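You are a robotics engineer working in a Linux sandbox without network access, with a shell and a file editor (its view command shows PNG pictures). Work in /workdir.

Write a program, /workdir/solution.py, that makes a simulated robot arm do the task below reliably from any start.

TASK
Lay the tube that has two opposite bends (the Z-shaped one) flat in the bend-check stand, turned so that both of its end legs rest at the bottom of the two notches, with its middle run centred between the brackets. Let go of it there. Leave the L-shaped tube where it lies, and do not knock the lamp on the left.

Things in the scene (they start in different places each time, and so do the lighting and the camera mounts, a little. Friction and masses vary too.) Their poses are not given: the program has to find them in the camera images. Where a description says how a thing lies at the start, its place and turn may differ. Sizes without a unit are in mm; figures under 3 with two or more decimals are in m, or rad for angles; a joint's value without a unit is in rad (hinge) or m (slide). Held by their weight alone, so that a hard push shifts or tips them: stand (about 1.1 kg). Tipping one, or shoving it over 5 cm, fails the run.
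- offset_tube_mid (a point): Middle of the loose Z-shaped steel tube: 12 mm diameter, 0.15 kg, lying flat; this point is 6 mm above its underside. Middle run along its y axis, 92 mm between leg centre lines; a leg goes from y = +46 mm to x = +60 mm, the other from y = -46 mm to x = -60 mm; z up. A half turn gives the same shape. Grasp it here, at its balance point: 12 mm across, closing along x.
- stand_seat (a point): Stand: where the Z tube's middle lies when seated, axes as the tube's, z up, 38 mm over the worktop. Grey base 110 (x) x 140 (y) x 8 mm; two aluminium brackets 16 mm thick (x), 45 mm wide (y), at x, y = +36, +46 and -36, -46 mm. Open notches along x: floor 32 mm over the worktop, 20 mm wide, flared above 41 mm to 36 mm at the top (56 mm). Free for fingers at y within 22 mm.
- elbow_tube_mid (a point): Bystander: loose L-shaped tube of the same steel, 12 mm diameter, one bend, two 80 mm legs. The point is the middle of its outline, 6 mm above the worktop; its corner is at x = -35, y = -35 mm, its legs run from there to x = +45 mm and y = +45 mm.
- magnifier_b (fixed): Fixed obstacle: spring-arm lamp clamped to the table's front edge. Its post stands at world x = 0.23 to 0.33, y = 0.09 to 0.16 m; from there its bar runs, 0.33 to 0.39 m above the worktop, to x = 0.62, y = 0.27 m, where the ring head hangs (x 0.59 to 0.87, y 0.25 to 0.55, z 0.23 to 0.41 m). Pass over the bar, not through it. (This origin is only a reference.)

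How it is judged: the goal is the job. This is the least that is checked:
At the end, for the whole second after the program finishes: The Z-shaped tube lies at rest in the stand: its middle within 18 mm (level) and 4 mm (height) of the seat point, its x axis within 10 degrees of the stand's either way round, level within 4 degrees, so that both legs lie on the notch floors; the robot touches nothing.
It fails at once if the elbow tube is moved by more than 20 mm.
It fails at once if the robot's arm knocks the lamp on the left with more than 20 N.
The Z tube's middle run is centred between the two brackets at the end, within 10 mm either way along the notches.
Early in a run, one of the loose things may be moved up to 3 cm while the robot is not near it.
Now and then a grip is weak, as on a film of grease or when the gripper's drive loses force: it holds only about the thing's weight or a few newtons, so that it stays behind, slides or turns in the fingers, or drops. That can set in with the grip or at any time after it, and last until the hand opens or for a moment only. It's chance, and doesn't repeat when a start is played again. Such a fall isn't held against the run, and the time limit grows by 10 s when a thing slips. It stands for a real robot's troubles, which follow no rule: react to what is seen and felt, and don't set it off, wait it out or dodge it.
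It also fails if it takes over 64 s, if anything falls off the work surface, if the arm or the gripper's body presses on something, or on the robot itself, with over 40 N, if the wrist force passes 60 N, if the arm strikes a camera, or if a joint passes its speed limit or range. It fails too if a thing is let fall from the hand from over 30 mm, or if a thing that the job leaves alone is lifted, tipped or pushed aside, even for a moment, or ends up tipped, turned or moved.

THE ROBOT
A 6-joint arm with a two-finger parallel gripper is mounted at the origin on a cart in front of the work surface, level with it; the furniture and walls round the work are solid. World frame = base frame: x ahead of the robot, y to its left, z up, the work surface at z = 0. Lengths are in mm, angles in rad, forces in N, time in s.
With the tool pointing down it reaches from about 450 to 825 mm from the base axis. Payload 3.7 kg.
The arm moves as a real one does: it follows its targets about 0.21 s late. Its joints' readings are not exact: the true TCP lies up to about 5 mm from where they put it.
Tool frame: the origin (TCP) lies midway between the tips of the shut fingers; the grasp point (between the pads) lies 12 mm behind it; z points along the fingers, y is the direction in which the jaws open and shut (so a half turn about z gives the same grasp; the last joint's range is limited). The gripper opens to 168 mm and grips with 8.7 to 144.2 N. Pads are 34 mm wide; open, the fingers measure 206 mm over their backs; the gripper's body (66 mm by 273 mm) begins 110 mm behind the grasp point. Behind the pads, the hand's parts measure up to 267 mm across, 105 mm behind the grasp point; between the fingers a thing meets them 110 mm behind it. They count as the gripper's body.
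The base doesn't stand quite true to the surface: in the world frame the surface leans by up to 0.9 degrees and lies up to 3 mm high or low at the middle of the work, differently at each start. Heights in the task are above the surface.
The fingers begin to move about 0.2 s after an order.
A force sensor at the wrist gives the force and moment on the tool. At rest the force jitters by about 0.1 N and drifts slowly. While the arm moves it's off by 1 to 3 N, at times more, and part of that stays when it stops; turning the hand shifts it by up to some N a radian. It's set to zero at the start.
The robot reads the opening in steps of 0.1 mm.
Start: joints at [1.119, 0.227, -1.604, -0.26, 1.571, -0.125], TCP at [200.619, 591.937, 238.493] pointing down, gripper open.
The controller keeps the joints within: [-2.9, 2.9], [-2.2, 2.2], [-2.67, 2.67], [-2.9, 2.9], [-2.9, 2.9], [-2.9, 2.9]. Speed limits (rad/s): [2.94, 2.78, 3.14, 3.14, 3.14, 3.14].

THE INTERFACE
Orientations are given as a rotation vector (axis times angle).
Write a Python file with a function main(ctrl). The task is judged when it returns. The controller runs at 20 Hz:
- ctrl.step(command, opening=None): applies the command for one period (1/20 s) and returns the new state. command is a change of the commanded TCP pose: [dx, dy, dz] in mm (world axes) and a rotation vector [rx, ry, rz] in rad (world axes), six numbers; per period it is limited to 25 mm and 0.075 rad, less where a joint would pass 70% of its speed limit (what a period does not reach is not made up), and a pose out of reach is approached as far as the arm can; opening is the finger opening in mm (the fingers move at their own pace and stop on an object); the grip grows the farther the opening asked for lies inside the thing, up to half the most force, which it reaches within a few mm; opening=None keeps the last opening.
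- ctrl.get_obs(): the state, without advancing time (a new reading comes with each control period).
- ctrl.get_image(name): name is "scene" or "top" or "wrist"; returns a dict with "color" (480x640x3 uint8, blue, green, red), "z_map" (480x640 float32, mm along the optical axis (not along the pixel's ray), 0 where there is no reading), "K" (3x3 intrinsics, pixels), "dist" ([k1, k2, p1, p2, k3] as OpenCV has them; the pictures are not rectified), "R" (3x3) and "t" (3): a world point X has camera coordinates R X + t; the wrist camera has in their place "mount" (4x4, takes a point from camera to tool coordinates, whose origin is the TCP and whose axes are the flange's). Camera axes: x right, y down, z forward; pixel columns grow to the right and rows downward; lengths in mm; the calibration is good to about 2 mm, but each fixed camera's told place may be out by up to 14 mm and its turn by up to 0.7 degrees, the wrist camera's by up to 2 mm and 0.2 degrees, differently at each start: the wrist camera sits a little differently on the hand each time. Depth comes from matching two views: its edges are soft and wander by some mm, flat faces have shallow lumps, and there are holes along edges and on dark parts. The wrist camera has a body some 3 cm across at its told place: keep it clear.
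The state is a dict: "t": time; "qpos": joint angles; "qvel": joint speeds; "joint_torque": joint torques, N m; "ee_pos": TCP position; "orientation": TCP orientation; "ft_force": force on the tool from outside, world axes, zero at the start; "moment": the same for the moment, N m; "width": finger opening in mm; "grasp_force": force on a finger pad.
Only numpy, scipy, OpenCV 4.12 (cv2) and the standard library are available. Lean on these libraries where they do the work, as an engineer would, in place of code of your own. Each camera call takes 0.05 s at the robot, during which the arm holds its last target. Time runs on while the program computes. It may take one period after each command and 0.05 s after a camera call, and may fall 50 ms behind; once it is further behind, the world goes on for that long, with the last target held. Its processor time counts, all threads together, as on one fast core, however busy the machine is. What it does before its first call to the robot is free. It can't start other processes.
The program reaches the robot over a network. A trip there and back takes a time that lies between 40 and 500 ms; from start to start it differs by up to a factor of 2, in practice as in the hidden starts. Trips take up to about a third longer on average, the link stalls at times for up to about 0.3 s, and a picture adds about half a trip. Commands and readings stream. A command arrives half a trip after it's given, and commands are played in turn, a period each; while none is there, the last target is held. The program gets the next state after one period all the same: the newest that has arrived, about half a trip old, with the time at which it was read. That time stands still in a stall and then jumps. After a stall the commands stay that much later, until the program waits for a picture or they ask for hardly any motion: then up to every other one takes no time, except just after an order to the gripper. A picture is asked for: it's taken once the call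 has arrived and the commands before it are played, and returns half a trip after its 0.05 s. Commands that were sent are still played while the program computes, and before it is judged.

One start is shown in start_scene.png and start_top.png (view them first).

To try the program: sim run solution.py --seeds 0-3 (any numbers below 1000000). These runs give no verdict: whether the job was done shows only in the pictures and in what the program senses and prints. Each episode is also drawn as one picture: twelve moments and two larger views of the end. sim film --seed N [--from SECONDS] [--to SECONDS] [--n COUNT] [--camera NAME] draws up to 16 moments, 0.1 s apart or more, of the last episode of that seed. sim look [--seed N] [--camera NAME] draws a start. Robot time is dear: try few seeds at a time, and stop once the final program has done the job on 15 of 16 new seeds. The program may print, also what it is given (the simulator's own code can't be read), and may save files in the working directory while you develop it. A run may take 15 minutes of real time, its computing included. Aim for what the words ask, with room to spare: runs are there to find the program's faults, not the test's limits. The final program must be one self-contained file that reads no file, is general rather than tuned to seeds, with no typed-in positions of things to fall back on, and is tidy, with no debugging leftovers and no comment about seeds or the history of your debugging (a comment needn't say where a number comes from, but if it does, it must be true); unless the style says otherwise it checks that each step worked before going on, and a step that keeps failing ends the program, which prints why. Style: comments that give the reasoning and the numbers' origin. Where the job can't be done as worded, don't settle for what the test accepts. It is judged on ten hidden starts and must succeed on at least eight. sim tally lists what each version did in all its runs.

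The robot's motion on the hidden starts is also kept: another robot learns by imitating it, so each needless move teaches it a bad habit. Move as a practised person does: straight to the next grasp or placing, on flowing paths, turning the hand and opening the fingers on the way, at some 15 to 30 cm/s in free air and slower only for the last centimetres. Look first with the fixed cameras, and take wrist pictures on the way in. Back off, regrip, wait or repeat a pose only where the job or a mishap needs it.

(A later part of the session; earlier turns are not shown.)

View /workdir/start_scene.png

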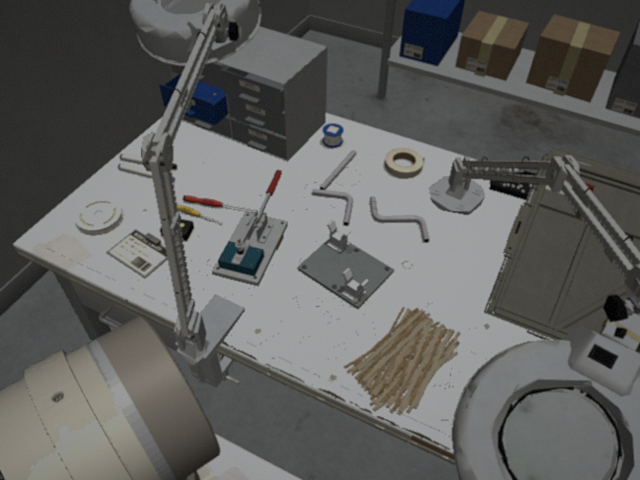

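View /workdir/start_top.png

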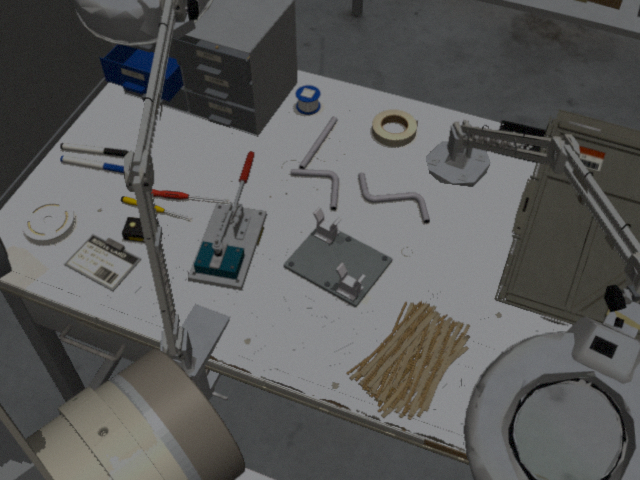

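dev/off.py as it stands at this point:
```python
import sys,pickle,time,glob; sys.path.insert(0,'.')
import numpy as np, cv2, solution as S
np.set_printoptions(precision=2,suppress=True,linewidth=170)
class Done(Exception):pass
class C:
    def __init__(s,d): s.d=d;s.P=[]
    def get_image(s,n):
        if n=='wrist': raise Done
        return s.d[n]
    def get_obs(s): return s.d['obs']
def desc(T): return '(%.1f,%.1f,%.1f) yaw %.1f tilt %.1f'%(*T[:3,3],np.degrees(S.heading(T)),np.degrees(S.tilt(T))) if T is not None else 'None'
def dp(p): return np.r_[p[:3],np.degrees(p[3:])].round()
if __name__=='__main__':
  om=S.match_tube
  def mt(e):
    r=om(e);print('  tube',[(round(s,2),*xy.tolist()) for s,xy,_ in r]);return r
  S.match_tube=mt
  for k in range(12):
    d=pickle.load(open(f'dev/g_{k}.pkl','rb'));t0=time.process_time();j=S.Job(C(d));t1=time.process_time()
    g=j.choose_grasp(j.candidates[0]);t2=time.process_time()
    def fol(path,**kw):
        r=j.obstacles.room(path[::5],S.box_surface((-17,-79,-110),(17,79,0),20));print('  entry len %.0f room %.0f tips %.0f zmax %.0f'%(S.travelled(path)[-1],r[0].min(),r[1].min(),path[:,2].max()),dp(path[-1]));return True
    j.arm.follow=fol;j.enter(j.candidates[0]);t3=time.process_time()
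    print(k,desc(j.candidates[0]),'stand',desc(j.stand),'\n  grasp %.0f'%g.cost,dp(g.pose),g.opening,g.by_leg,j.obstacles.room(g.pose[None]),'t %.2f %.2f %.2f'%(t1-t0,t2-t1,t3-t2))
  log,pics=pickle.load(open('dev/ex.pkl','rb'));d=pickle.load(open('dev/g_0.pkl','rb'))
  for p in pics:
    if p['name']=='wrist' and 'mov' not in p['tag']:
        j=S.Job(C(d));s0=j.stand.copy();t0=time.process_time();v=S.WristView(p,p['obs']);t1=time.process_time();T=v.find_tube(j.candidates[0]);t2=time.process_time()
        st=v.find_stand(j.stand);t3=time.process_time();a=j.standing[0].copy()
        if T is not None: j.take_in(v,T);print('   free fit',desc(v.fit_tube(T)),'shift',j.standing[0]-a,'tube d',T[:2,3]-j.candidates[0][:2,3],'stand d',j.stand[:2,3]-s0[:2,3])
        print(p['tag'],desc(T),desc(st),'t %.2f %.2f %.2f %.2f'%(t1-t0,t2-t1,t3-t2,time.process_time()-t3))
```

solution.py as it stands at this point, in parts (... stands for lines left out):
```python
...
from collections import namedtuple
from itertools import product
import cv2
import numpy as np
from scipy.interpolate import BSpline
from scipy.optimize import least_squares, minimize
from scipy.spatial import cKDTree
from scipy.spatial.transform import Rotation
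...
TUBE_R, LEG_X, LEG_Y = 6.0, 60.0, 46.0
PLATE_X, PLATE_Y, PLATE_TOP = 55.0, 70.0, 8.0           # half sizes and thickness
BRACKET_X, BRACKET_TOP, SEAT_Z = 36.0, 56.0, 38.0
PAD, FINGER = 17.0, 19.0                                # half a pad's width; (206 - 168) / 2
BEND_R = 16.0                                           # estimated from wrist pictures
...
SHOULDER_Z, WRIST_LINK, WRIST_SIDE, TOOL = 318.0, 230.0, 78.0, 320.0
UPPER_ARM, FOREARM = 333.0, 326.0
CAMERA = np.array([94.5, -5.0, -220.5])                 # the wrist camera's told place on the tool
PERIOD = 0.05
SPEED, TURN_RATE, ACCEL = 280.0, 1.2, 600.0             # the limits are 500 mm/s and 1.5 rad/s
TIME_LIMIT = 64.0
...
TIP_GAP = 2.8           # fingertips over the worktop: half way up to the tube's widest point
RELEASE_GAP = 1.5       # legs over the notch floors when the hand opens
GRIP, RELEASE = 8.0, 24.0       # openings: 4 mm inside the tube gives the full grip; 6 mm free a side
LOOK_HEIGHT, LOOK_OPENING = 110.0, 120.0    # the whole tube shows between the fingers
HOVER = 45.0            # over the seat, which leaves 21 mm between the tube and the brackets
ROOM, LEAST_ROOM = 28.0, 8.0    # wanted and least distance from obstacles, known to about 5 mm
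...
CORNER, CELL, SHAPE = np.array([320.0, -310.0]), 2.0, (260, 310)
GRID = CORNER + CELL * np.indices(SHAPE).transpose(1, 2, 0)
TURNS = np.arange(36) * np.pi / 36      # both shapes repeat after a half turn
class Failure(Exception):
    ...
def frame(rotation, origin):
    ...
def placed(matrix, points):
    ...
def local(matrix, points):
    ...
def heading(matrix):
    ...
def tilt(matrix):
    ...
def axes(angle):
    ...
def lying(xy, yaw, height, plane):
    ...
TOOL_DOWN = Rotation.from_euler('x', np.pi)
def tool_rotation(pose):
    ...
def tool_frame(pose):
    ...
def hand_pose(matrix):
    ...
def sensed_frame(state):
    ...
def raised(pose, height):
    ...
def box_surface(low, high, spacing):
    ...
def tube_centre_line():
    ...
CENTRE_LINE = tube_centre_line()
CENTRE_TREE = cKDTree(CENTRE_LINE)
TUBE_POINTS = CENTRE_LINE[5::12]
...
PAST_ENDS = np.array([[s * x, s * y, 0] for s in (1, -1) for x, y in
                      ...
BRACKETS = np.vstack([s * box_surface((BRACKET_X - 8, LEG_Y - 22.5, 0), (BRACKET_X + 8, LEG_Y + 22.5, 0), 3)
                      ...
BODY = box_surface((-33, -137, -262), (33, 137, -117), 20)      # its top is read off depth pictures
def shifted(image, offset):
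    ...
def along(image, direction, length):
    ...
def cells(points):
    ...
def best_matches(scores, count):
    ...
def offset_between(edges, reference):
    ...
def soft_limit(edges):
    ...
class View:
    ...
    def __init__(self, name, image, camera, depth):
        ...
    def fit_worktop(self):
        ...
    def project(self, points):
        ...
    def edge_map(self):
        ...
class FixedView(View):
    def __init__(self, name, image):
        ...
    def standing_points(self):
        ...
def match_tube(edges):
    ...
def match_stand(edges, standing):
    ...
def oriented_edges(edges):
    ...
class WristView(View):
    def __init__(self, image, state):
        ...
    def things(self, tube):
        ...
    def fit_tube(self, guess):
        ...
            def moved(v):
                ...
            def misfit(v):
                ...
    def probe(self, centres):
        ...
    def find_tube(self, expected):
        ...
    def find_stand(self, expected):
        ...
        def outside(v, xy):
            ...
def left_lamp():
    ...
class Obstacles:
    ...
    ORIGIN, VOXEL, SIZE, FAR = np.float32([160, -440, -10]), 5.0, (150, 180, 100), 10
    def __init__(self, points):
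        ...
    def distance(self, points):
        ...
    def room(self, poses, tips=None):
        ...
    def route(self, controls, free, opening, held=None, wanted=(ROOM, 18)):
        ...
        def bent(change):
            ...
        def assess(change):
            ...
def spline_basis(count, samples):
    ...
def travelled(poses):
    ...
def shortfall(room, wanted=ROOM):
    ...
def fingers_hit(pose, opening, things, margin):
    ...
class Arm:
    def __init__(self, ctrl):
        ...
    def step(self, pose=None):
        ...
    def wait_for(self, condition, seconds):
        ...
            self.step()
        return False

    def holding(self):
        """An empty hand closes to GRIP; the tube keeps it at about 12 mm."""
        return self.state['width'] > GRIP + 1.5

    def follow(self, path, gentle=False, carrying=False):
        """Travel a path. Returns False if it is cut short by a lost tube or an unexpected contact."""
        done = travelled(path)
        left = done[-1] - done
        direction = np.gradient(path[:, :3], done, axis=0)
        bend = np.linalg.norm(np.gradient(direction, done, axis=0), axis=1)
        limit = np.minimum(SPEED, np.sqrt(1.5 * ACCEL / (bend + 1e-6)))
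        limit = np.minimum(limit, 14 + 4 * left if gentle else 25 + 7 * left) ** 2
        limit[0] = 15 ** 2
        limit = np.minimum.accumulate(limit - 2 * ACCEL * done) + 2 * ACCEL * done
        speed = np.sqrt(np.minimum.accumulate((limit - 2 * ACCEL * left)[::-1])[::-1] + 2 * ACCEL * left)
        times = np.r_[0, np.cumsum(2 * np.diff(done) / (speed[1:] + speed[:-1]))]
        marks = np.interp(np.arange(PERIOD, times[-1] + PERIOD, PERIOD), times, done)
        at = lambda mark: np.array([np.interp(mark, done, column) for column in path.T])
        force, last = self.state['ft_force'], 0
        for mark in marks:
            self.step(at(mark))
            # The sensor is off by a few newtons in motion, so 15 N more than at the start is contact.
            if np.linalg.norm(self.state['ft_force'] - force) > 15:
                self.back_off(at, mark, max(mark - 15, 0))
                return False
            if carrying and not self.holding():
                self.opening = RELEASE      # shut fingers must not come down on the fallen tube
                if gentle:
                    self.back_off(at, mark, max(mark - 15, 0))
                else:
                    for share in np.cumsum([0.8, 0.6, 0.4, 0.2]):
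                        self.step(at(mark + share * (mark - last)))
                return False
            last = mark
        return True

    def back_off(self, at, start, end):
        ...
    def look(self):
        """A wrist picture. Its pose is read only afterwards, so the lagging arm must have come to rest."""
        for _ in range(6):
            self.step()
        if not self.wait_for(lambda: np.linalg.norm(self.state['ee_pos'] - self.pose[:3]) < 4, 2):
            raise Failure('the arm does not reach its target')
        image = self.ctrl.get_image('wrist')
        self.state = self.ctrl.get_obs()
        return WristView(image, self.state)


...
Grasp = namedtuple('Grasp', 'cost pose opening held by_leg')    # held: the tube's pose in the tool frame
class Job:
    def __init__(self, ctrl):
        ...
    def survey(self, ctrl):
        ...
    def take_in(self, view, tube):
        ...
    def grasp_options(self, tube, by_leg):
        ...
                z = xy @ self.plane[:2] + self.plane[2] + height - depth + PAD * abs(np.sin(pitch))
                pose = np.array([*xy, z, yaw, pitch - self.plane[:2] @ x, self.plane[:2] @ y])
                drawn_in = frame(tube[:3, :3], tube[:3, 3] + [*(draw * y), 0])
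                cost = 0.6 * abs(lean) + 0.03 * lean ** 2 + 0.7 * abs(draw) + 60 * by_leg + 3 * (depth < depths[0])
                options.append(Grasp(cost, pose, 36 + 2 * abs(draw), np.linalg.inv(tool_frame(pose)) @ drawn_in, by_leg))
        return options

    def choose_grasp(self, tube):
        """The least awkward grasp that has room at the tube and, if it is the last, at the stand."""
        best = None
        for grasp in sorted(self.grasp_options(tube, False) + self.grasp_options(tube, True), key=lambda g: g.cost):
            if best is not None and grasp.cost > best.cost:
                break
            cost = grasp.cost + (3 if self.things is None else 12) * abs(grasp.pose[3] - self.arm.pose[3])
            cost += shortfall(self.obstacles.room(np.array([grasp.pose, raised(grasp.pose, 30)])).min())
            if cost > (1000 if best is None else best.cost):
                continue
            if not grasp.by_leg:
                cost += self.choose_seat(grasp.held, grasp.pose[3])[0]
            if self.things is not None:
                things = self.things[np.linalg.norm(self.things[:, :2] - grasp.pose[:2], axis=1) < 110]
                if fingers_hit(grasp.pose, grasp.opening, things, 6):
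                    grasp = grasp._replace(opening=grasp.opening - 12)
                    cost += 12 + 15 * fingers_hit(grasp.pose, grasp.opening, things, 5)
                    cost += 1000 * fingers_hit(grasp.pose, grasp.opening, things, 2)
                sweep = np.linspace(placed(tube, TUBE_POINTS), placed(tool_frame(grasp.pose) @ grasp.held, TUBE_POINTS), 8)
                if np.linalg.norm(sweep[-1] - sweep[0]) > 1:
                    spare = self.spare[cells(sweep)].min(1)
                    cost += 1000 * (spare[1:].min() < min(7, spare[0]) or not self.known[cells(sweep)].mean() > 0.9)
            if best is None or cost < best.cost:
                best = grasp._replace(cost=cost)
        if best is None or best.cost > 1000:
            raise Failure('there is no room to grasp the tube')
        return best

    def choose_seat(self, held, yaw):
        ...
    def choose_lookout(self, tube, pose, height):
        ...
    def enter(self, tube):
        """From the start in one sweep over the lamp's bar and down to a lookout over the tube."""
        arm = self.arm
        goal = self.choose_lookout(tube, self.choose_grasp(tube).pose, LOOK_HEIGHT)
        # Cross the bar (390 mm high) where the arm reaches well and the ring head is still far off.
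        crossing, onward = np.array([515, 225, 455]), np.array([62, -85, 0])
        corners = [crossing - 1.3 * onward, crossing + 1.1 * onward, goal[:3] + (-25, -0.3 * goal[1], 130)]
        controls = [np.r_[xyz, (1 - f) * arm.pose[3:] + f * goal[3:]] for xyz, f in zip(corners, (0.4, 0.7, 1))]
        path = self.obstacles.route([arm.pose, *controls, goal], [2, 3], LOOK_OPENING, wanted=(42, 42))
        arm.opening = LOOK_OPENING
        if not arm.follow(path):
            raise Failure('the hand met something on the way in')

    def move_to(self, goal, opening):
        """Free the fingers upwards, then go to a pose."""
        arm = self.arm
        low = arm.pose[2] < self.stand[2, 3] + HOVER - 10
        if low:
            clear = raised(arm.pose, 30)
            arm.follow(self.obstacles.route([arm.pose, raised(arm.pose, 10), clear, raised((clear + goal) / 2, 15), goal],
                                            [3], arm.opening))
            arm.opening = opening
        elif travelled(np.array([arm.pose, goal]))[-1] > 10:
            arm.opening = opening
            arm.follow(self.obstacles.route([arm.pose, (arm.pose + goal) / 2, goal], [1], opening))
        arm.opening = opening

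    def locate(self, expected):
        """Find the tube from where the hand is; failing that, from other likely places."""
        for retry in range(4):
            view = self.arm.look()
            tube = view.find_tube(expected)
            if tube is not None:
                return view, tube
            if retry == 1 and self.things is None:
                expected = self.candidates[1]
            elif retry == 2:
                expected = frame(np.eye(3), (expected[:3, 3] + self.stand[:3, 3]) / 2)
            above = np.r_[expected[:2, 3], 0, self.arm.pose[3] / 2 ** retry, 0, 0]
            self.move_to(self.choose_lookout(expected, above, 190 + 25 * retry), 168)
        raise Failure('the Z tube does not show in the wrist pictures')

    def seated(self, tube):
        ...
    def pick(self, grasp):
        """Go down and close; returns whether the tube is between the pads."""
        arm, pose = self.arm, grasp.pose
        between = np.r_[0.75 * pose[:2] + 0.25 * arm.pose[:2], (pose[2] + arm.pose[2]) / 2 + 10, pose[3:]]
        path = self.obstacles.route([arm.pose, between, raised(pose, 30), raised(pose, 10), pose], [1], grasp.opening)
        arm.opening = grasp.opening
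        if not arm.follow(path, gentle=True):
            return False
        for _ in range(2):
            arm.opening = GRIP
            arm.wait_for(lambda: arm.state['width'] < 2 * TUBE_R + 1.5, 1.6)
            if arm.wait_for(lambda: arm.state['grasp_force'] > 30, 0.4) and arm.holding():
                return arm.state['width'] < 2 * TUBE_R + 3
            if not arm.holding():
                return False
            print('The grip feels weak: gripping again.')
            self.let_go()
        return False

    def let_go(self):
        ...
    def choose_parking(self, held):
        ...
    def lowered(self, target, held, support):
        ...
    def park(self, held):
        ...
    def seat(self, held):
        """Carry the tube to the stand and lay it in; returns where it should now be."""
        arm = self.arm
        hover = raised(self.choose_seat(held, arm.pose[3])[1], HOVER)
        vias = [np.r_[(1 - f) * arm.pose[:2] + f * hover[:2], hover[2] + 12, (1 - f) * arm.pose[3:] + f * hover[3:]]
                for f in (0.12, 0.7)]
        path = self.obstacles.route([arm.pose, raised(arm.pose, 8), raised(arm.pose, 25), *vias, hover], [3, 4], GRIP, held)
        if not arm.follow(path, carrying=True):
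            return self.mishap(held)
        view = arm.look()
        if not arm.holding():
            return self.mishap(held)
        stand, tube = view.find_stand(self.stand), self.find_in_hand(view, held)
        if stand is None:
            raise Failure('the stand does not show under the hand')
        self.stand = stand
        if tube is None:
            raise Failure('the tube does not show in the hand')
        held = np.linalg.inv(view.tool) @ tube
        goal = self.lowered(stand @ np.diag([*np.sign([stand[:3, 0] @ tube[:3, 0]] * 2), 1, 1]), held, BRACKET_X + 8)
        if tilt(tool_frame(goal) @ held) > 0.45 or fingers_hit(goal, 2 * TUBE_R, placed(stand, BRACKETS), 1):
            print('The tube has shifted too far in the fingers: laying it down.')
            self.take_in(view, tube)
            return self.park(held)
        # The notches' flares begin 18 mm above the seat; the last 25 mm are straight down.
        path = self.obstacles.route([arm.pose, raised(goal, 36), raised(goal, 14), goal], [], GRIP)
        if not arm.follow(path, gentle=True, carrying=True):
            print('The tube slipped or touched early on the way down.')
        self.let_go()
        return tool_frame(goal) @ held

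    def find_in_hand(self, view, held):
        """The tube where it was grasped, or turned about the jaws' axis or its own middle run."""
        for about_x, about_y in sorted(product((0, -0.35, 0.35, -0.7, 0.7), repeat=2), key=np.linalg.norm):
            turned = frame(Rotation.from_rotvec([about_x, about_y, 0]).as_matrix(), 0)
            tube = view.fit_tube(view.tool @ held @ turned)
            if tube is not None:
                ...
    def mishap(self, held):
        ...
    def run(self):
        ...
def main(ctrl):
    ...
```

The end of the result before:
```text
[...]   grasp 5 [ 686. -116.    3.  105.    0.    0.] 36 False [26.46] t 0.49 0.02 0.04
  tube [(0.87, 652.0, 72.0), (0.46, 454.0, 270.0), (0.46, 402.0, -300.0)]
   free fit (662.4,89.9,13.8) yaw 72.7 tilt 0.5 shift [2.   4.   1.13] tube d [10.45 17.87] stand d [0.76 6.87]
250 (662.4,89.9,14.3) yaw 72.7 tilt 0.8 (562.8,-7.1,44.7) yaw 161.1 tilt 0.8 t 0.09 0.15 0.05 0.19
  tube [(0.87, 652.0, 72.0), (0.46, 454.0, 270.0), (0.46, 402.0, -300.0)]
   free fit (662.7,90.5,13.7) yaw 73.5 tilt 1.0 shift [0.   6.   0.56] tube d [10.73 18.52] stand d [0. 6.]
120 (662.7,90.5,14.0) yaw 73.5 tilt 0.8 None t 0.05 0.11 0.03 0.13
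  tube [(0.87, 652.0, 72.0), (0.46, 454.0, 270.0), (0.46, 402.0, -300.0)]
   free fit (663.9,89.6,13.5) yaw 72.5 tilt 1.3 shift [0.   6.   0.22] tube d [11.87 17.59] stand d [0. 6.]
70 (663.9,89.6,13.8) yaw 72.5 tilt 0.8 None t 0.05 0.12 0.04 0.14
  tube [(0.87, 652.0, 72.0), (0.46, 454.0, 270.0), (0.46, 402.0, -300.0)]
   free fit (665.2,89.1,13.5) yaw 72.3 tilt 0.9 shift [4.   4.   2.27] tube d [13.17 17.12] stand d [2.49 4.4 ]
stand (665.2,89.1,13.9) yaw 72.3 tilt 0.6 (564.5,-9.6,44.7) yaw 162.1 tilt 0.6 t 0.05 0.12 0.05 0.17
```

```bash
cd /workdir; python3 - <<'E'
s=open('solution.py').read()
s=s.replace('''    def follow(self, path, gentle=False, carrying=False):
        """Travel a path. Returns False if it is cut short by a lost tube or an unexpected contact."""
''','''    def follow(self, path, opening=None, open_after=0, gentle=False, carrying=False):
        """Travel a path, setting the opening on the way.

        Returns False if it is cut short by a lost tube or an unexpected contact.
        """
''')
s=s.replace('''        for mark in marks:
            self.step(at(mark))
''','''        for mark in marks:
            if opening is not None and mark >= open_after:
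                self.opening = opening
            self.step(at(mark))
''')
s=s.replace('''        arm.opening = LOOK_OPENING
        if not arm.follow(path):''','''        if not arm.follow(path, LOOK_OPENING):''')
a=s.index("        low = arm.pose[2] <");b=s.index("    def locate")
s=s[:a]+'''        climb = self.stand[2, 3] + HOVER - arm.pose[2]
        if climb > 10:
            clear = raised(arm.pose, 30)
            controls = [arm.pose, raised(arm.pose, 10), clear, (clear + goal) / 2, goal]
            moved = arm.follow(self.obstacles.route(controls, [3], arm.opening), opening, open_after=climb - 20)
        else:
            moved = arm.follow(self.obstacles.route([arm.pose, (arm.pose + goal) / 2, goal], [1], opening), opening)
        if not moved:
            raise Failure('the empty hand met something')
        arm.opening = opening

'''+s[b:]
s=s.replace('''        arm.opening = grasp.opening
        if not arm.follow(path, gentle=True):''','''        if not arm.follow(path, grasp.opening, gentle=True):''')
s=s.replace('''        if not self.wait_for(lambda: np.linalg.norm(self.state['ee_pos'] - self.pose[:3]) < 4, 2):
''','''        if not self.wait_for(lambda: np.linalg.norm(self.state['ee_pos'] - self.pose[:3]) < 4
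                             and abs(self.state['width'] - self.opening) < 12, 2):
''')
open('solution.py','w').write(s)
E
mkdir -p dev/rec; cat > dev/trace.py <<'E'
import sys,pickle,os,time,traceback
sys.path.insert(0,'/workdir')
import numpy as np, solution as S
np.set_printoptions(precision=1,suppress=True,linewidth=170)
def desc(T): return '(%.1f,%.1f,%.1f) yaw %.1f tilt %.1f'%(*T[:3,3],np.degrees(S.heading(T)),np.degrees(S.tilt(T))) if T is not None else 'None'
def dp(p): return np.r_[p[:3],np.degrees(p[3:])].round(1)
class Rec:
    def __init__(s,c):
        s.c=c;k=0
        while True:
            try: s.f=open('/workdir/dev/rec/r%d.pkl'%k,'xb',buffering=0);break
            except FileExistsError: k+=1
        print('rec',k);s.t=0
    def w(s,*a): s.f.write(pickle.dumps(a))
    def get_obs(s): o=s.c.get_obs();s.w('obs',o);s.t=o['t'];return o
    def get_image(s,n): i=s.c.get_image(n);s.w('img',n,i);return i
    def step(s,c,op=None): o=s.c.step(c,op);s.w('step',c,op,o);s.t=o['t'];return o
def wrap(R,cls,name,fmt):
    f=getattr(cls,name)
    def g(*a,**k):
        r=f(*a,**k);m='%.2f %s %s'%(R.t,name,fmt(r,*a));print(m);R.w('msg',m);return r
    setattr(cls,name,g)
def hook(R):
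    wrap(R,S.Job,'choose_grasp',lambda g,j,t:'cost %.0f %s open %.0f leg %s room %s'%(g.cost,dp(g.pose),g.opening,g.by_leg,j.obstacles.room(g.pose[None])))
    wrap(R,S.WristView,'find_tube',lambda r,v,e:desc(r)+' expected '+desc(e))
    wrap(R,S.Job,'take_in',lambda r,j,v,t:'stand '+desc(j.stand)+' rel '+desc(np.linalg.inv(j.stand)@t))
    wrap(R,S.Job,'find_in_hand',lambda r,j,v,h:'dev '+desc(None if r is None else np.linalg.inv(v.tool@h)@r))
    wrap(R,S.Job,'pick',lambda r,j,g:'%s w %.1f F %.0f err %s'%(r,j.arm.state['width'],j.arm.state['grasp_force'],j.arm.state['ee_pos']-g.pose[:3]))
    wrap(R,S.Obstacles,'route',lambda p,o,*a:'to %s len %.0f room %.0f'%(dp(p[-1]),S.travelled(p)[-1],o.room(p[::5]).min()))
def main(ctrl):
    R=Rec(ctrl);hook(R);S.main(R)
E
mv dev/trace.py dev/tr.py; sim run dev/tr.py --seeds 0,1,22
```

```text
seed 0: ran (36.85 s, 1.23 s of it while the program computed)
  peaks (forces smoothed over 0.04 s; joint_speed as a share of its limit): {'wrist_N': 7.01, 'joint_speed': 0.4}
  printed:
    rec 0
    0.88 choose_grasp cost 23 [648.1  55.5   2.8 -15.    0.    0. ] open 66 leg False room [32.]
    0.88 route to [623.1  30.5 112.8 -15.    0.    0. ] len 991 room 50
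    5.75 find_tube (662.4,89.7,13.2) yaw 72.9 tilt 0.7 expected (652.0,70.0,6.0) yaw 75.0 tilt 0.0
    5.75 take_in stand (561.6,-9.0,43.7) yaw 161.4 tilt 0.7 rel (-64.1,-125.3,-32.0) yaw -88.5 tilt 0.0
    5.75 choose_grasp cost 78 [694.6  38.    9.5  72.9  -0.7   0.1] open 36 leg True room [50.]
    5.75 route to [694.6  38.    9.5  72.9  -0.7   0.1] len 383 room 50
    9.12 pick True w 11.2 F 37 err [0.3 0.2 1. ]
    9.12 route to [734.6 -32.   10.2  72.9  -0.7   0.1] len 136 room 46
    11.07 choose_grasp cost 27 [702.6  20.   12.  -17.1   0.1   0.7] open 36 leg False room [50.]
    11.07 route to [702.6  20.  122.  -17.1   0.1   0.7] len 388 room 43
    13.79 find_tube (701.5,21.6,13.0) yaw 72.2 tilt 0.8 expected (702.6,20.0,15.2) yaw 72.9 tilt 0.8
    13.79 take_in stand (561.8,-7.1,44.2) yaw 161.9 tilt 0.8 rel (-124.0,-70.2,-32.0) yaw -89.7 tilt 0.0
    13.79 choose_grasp cost 8 [701.5  21.6   9.8 -17.8   0.    0.8] open 36 leg False room [50.]
    13.79 route to [701.5  21.6   9.8 -17.8   0.    0.8] len 112 room 50
    15.72 pick True w 10.5 F 48 err [0.4 0.2 1.2]
    15.72 route to [561.8  -7.1  86.   71.9  -0.8   0.1] len 402 room 42
    The tube slipped out of the fingers.
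    16.20 route to [701.6  21.9 123.  -15.6   0.    0.7] len 77 room 50
    17.88 find_tube (702.8,21.6,14.0) yaw 73.4 tilt 0.8 expected (701.6,21.9,13.0) yaw 72.2 tilt 0.8
    17.88 take_in stand (562.6,-8.6,45.0) yaw 161.9 tilt 0.8 rel (-123.9,-71.8,-32.0) yaw -88.5 tilt 0.0
    17.88 choose_grasp cost 8 [702.8  21.6  10.8 -16.6  -0.1   0.8] open 36 leg False room [50.]
    17.88 route to [702.8  21.6  10.8 -16.6  -0.1   0.8] len 112 room 50
    19.88 pick True w 9.9 F 39 err [0.4 0.3 1.1]
    19.88 route to [562.6  -8.6  86.8  71.9  -0.8  -0. ] len 398 room 43
    The tube slipped out of the fingers.
    20.12 route to [703.3  21.8 124.  -16.6  -0.1   0.8] len 109 room 50
    22.03 find_tube (701.8,21.4,13.8) yaw 72.8 tilt 0.8 expected (703.3,21.8,14.0) yaw 73.4 tilt 0.8
    22.03 take_in stand (562.7,-7.5,44.9) yaw 162.5 tilt 0.8 rel (-124.0,-69.0,-32.0) yaw -89.7 tilt 0.0
    22.03 choose_grasp cost 8 [701.8  21.4  10.6 -17.2  -0.    0.8] open 36 leg False room [50.]
    22.03 route to [701.8  21.4  10.6 -17.2  -0.    0.8] len 113 room 50
    24.04 pick True w 10.1 F 39 err [0.4 0.2 1.1]
    24.04 route to [562.7  -7.5  86.7  72.5  -0.8  -0. ] len 402 room 42
    The tube slipped out of the fingers.
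    24.50 route to [702.3  21.6 123.8 -13.3  -0.1   0.7] len 66 room 50
    26.39 find_tube (701.0,20.3,13.7) yaw 75.8 tilt 0.8 expected (702.3,21.6,13.8) yaw 72.8 tilt 0.8
    26.39 take_in stand (562.5,-8.2,44.7) yaw 161.6 tilt 0.8 rel (-122.5,-70.3,-32.0) yaw -85.8 tilt 0.0
    26.39 choose_grasp cost 8 [701.   20.3  10.5 -14.2  -0.    0.8] open 36 leg False room [50.]
    26.39 route to [701.   20.3  10.5 -14.2  -0.    0.8] len 113 room 50
    28.65 pick False w 9.3 F 55 err [0.5 0.1 1.2]
    The grasp failed.
    29.24 route to [701.   20.3 123.7 -14.2  -0.    0.8] len 113 room 50
    31.16 find_tube (701.0,19.9,13.7) yaw 75.5 tilt 0.8 expected (701.0,20.3,13.7) yaw 75.8 tilt 0.8
    31.16 take_in stand (562.1,-8.0,44.7) yaw 161.7 tilt 0.8 rel (-123.1,-69.7,-32.0) yaw -86.2 tilt 0.0
    31.16 choose_grasp cost 8 [701.   19.9  10.5 -14.5  -0.1   0.8] open 36 leg False room [50.]
    31.16 route to [701.   19.9  10.5 -14.5  -0.1   0.8] len 113 room 50
    33.18 pick True w 10.4 F 36 err [0.4 0.2 1.1]
    33.18 route to [562.2  -8.   86.5  71.7  -0.8  -0. ] len 389 room 42
    The tube slipped out of the fingers.
    33.50 route to [701.5  20.1 123.7 -14.5  -0.1   0.8] len 103 room 50
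    35.31 find_tube (699.7,19.8,13.7) yaw 74.8 tilt 0.8 expected (701.5,20.1,13.7) yaw 75.5 tilt 0.8
    35.31 take_in stand (562.1,-8.0,44.7) yaw 161.7 tilt 0.8 rel (-121.9,-69.2,-31.9) yaw -86.9 tilt 0.0
    Stopped: the tube is still not seated after repeated tries.
seed 1: ran (31.71 s, 1.02 s of it while the program computed)
  peaks (forces smoothed over 0.04 s; joint_speed as a share of its limit): {'wrist_N': 6.62, 'joint_speed': 0.59}
  printed:
    rec 1
    0.57 choose_grasp cost 11 [650.   12.    2.8 -25.    0.    0. ] open 36 leg False room [50.]
    0.57 route to [650.   12.  112.8 -25.    0.    0. ] len 1004 room 50
    5.29 find_tube (650.6,-13.1,9.6) yaw 59.6 tilt 0.6 expected (650.0,12.0,6.0) yaw 65.0 tilt 0.0
    5.29 take_in stand (510.8,-50.8,42.8) yaw -0.8 tilt 0.6 rel (139.6,39.5,-32.0) yaw 60.4 tilt 0.0
    5.29 choose_grasp cost 18 [650.6 -13.1   6.4 -30.4   0.5  -0.2] open 24 leg False room [50.]
    5.29 route to [650.6 -13.1   6.4 -30.4   0.5  -0.2] len 111 room 50
    7.12 pick True w 9.8 F 57 err [0.6 0.3 1.2]
    7.12 route to [510.8 -50.8  84.6 -90.8   0.1  -0.6] len 295 room 50
    The tube slipped out of the fingers.
    7.37 route to [651.2 -12.8 119.6 -30.4   0.5  -0.2] len 109 room 50
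    9.03 find_tube (650.8,-11.9,10.8) yaw 59.1 tilt 0.5 expected (651.2,-12.8,9.6) yaw 59.6 tilt 0.6
    9.03 take_in stand (512.0,-50.3,43.9) yaw -1.4 tilt 0.5 rel (138.1,41.9,-32.0) yaw 60.6 tilt 0.0
    9.03 choose_grasp cost 17 [650.8 -11.9   7.6 -30.9   0.5  -0.2] open 24 leg False room [50.]
    9.03 route to [650.8 -11.9   7.6 -30.9   0.5  -0.2] len 112 room 50
    10.83 pick False w 9.2 F 35 err [0.5 0.4 1.1]
    The grasp failed.
    11.28 route to [650.8 -11.9 120.8 -30.9   0.5  -0.2] len 113 room 50
    12.88 find_tube (651.6,-10.9,10.9) yaw 59.1 tilt 0.5 expected (650.8,-11.9,10.8) yaw 59.1 tilt 0.5
    12.88 take_in stand (511.7,-50.6,44.0) yaw -1.5 tilt 0.5 rel (139.1,43.3,-32.0) yaw 60.6 tilt 0.0
    12.88 choose_grasp cost 12 [650.  -10.   10.1 -30.9   8.5  -0.2] open 36 leg False room [50.]
    12.88 route to [650.  -10.   10.1 -30.9   8.5  -0.2] len 111 room 50
    15.15 pick False w 8.3 F 15 err [0.5 0.4 0.9]
    The grasp failed.
    15.63 route to [651.6 -10.9 120.9 -30.9   8.5  -0.2] len 111 room 50
    17.24 find_tube (652.4,-10.4,10.9) yaw 59.2 tilt 0.5 expected (651.6,-10.9,10.9) yaw 59.1 tilt 0.5
    17.24 take_in stand (511.5,-50.9,44.2) yaw -0.9 tilt 0.5 rel (140.5,42.6,-32.0) yaw 60.0 tilt 0.0
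    17.24 choose_grasp cost 12 [650.8  -9.5  10.1 -30.8   8.5  -0.2] open 36 leg False room [50.]
    17.24 route to [650.8  -9.5  10.1 -30.8   8.5  -0.2] len 111 room 50
    19.54 pick False w 8.3 F 15 err [0.5 0.3 0.8]
    The grasp failed.
    20.00 route to [652.4 -10.4 120.9 -30.8   8.5  -0.2] len 111 room 50
    21.60 find_tube (652.5,-9.7,10.8) yaw 59.2 tilt 0.5 expected (652.4,-10.4,10.9) yaw 59.2 tilt 0.5
    21.60 take_in stand (511.5,-50.3,44.0) yaw -1.3 tilt 0.5 rel (140.4,43.7,-32.0) yaw 60.5 tilt 0.0
    21.60 choose_grasp cost 12 [654.  -10.6  10.  -30.8  -7.5  -0.2] open 36 leg False room [50.]
    21.60 route to [654.  -10.6  10.  -30.8  -7.5  -0.2] len 121 room 50
    23.88 pick False w 8.0 F 3 err [0.5 0.3 2. ]
    The grasp failed.
    24.32 route to [652.5  -9.7 120.8 -30.8  -7.5  -0.2] len 111 room 47
    25.92 find_tube (653.1,-8.7,10.7) yaw 59.1 tilt 0.5 expected (652.5,-9.7,10.8) yaw 59.2 tilt 0.5
    25.92 take_in stand (511.1,-50.8,43.7) yaw -0.8 tilt 0.5 rel (141.6,44.0,-32.0) yaw 59.9 tilt 0.0
    25.92 choose_grasp cost 5 [653.1  -8.7   7.5 -30.9   0.5  -0.1] open 36 leg False room [50.]
    25.92 route to [653.1  -8.7   7.5 -30.9   0.5  -0.1] len 113 room 50
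    28.20 pick False w 8.5 F 20 err [0.6 0.4 2. ]
    The grasp failed.
    28.64 route to [653.1  -8.7 120.7 -30.9   0.5  -0.1] len 113 room 50
    30.26 find_tube (653.8,-7.7,10.9) yaw 58.4 tilt 0.5 expected (653.1,-8.7,10.7) yaw 59.1 tilt 0.5
    30.26 take_in stand (511.7,-50.3,44.0) yaw -1.3 tilt 0.5 rel (141.4,45.9,-32.0) yaw 59.8 tilt 0.0
    Stopped: the tube is still not seated after repeated tries.
seed 22: ran (35.15 s, 2.26 s of it while the program computed)
  peaks (forces smoothed over 0.04 s; joint_speed as a share of its limit): {'wrist_N': 11.21, 'joint_speed': 0.37}
  printed:
    rec 2
    0.66 choose_grasp cost 43 [ 611.1 -166.9    9.4  -10.   -23.     0. ] open 36 leg False room [36.1]
    0.66 route to [ 561.1 -141.9  119.4  -10.   -23.     0. ] len 1069 room 50
    5.95 find_tube (608.5,-156.8,6.6) yaw 76.5 tilt 0.1 expected (606.0,-166.0,6.0) yaw 80.0 tilt 0.0
    5.95 take_in stand (458.0,-10.0,38.4) yaw 5.0 tilt 0.1 rel (137.2,-159.3,-32.0) yaw 71.5 tilt 0.0
    5.95 choose_grasp cost 37 [ 612.  -157.7    8.1  -13.5  -16.    -0.1] open 36 leg False room [32.8]
    5.95 route to [ 612.  -157.7    8.1  -13.5  -16.    -0.1] len 128 room 23
    8.20 pick True w 9.8 F 56 err [0.3 0.1 0.6]
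    8.20 route to [457.7  -6.4  84.9  94.9 -15.9   0.1] len 461 room 25
    The tube slipped out of the fingers.
    9.07 route to [ 583.1 -130.7  116.6   -4.9  -16.    -0.1] len 85 room 27
    10.62 find_tube (608.3,-157.6,8.1) yaw 77.0 tilt 0.2 expected (608.1,-155.7,6.6) yaw 77.2 tilt 0.1
    10.62 take_in stand (458.0,-10.0,38.4) yaw 5.0 tilt 0.1 rel (136.9,-160.1,-30.5) yaw 72.0 tilt 0.1
    10.62 choose_grasp cost 39 [ 611.8 -158.4    9.6  -13.   -16.1   -0.2] open 36 leg False room [32.8]
    10.62 route to [ 611.8 -158.4    9.6  -13.   -16.1   -0.2] len 119 room 22
    12.74 pick True w 9.6 F 36 err [0.4 0.1 0.9]
    12.74 route to [457.7  -6.4  84.9  94.9 -15.9   0.1] len 458 room 25
    The tube slipped out of the fingers.
    13.20 route to [ 584.  -132.6  118.1  -13.   -16.1   -0.2] len 119 room 21
    15.01 find_tube (608.2,-158.4,9.0) yaw 76.9 tilt 0.2 expected (609.0,-157.6,8.1) yaw 77.0 tilt 0.2
    15.01 take_in stand (458.0,-10.0,38.4) yaw 5.0 tilt 0.1 rel (136.8,-160.9,-29.6) yaw 71.9 tilt 0.2
    15.01 choose_grasp cost 38 [ 611.8 -159.3   10.5  -13.1  -16.1   -0.2] open 36 leg False room [32.]
    15.01 route to [ 611.8 -159.3   10.5  -13.1  -16.1   -0.2] len 119 room 22
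    The grip feels weak: gripping again.
    18.59 pick True w 9.6 F 37 err [0.  0.1 0. ]
    18.59 route to [457.7  -6.4  84.9  94.9 -15.9   0.1] len 459 room 23
    The tube slipped out of the fingers.
    18.90 route to [ 583.3 -133.3  119.   -13.1  -16.1   -0.2] len 116 room 21
    20.90 find_tube (607.3,-159.0,8.5) yaw 77.1 tilt 0.2 expected (608.3,-158.3,9.0) yaw 76.9 tilt 0.2
    20.90 take_in stand (458.0,-10.0,38.4) yaw 5.0 tilt 0.1 rel (135.8,-161.4,-30.1) yaw 72.1 tilt 0.1
    20.90 choose_grasp cost 39 [ 614.2 -145.2   10.   -12.9  -16.1   -0.2] open 66 leg False room [32.]
    20.90 route to [ 614.2 -145.2   10.   -12.9  -16.1   -0.2] len 116 room 25
    23.17 pick False w 9.5 F 37 err [ 0.4 -0.1  0.6]
    The grasp failed.
    23.67 route to [ 582.3 -134.   118.5  -12.9  -16.1   -0.2] len 115 room 27
    25.36 find_tube (611.2,-146.2,8.3) yaw 72.5 tilt 0.2 expected (607.3,-159.0,8.5) yaw 77.1 tilt 0.2
    25.36 take_in stand (458.0,-10.0,38.4) yaw 5.0 tilt 0.1 rel (140.8,-149.0,-30.3) yaw 67.5 tilt 0.1
    25.36 choose_grasp cost 28 [ 614.7 -147.3    9.8  -17.5  -16.1   -0.2] open 36 leg False room [38.4]
    25.36 route to [ 614.7 -147.3    9.8  -17.5  -16.1   -0.2] len 117 room 35
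    27.34 pick False w 9.1 F 37 err [ 0.5 -0.1  1. ]
    The grasp failed.
    27.78 route to [ 586.2 -146.2  118.3  -17.5  -16.1   -0.2] len 113 room 34
    29.43 find_tube (610.8,-146.8,7.8) yaw 73.0 tilt 0.2 expected (611.2,-146.2,8.3) yaw 72.5 tilt 0.2
    29.43 take_in stand (458.0,-10.0,38.4) yaw 5.0 tilt 0.1 rel (140.3,-149.5,-30.7) yaw 68.0 tilt 0.1
    29.43 choose_grasp cost 27 [ 614.3 -147.9    9.3  -17.   -16.1   -0.2] open 36 leg False room [38.4]
    29.43 route to [ 614.3 -147.9    9.3  -17.   -16.1   -0.2] len 114 room 31
    31.39 pick False w 9.5 F 40 err [ 0.5 -0.   1. ]
    The grasp failed.
    31.96 route to [ 585.8 -146.8  117.8  -17.   -16.1   -0.2] len 113 room 32
    33.71 find_tube (611.2,-147.8,8.1) yaw 73.1 tilt 0.2 expected (610.8,-146.8,7.8) yaw 73.0 tilt 0.2
    33.71 take_in stand (458.0,-10.0,38.4) yaw 5.0 tilt 0.1 rel (140.7,-150.5,-30.4) yaw 68.1 tilt 0.1
    Stopped: the tube is still not seated after repeated tries.
seed 0 drawn, picture: /workdir/pics/film_17_0.png
seed 1 drawn, picture: /workdir/pics/film_17_1.png
seed 22 drawn, picture: /workdir/pics/film_17_22.png
3 run
```

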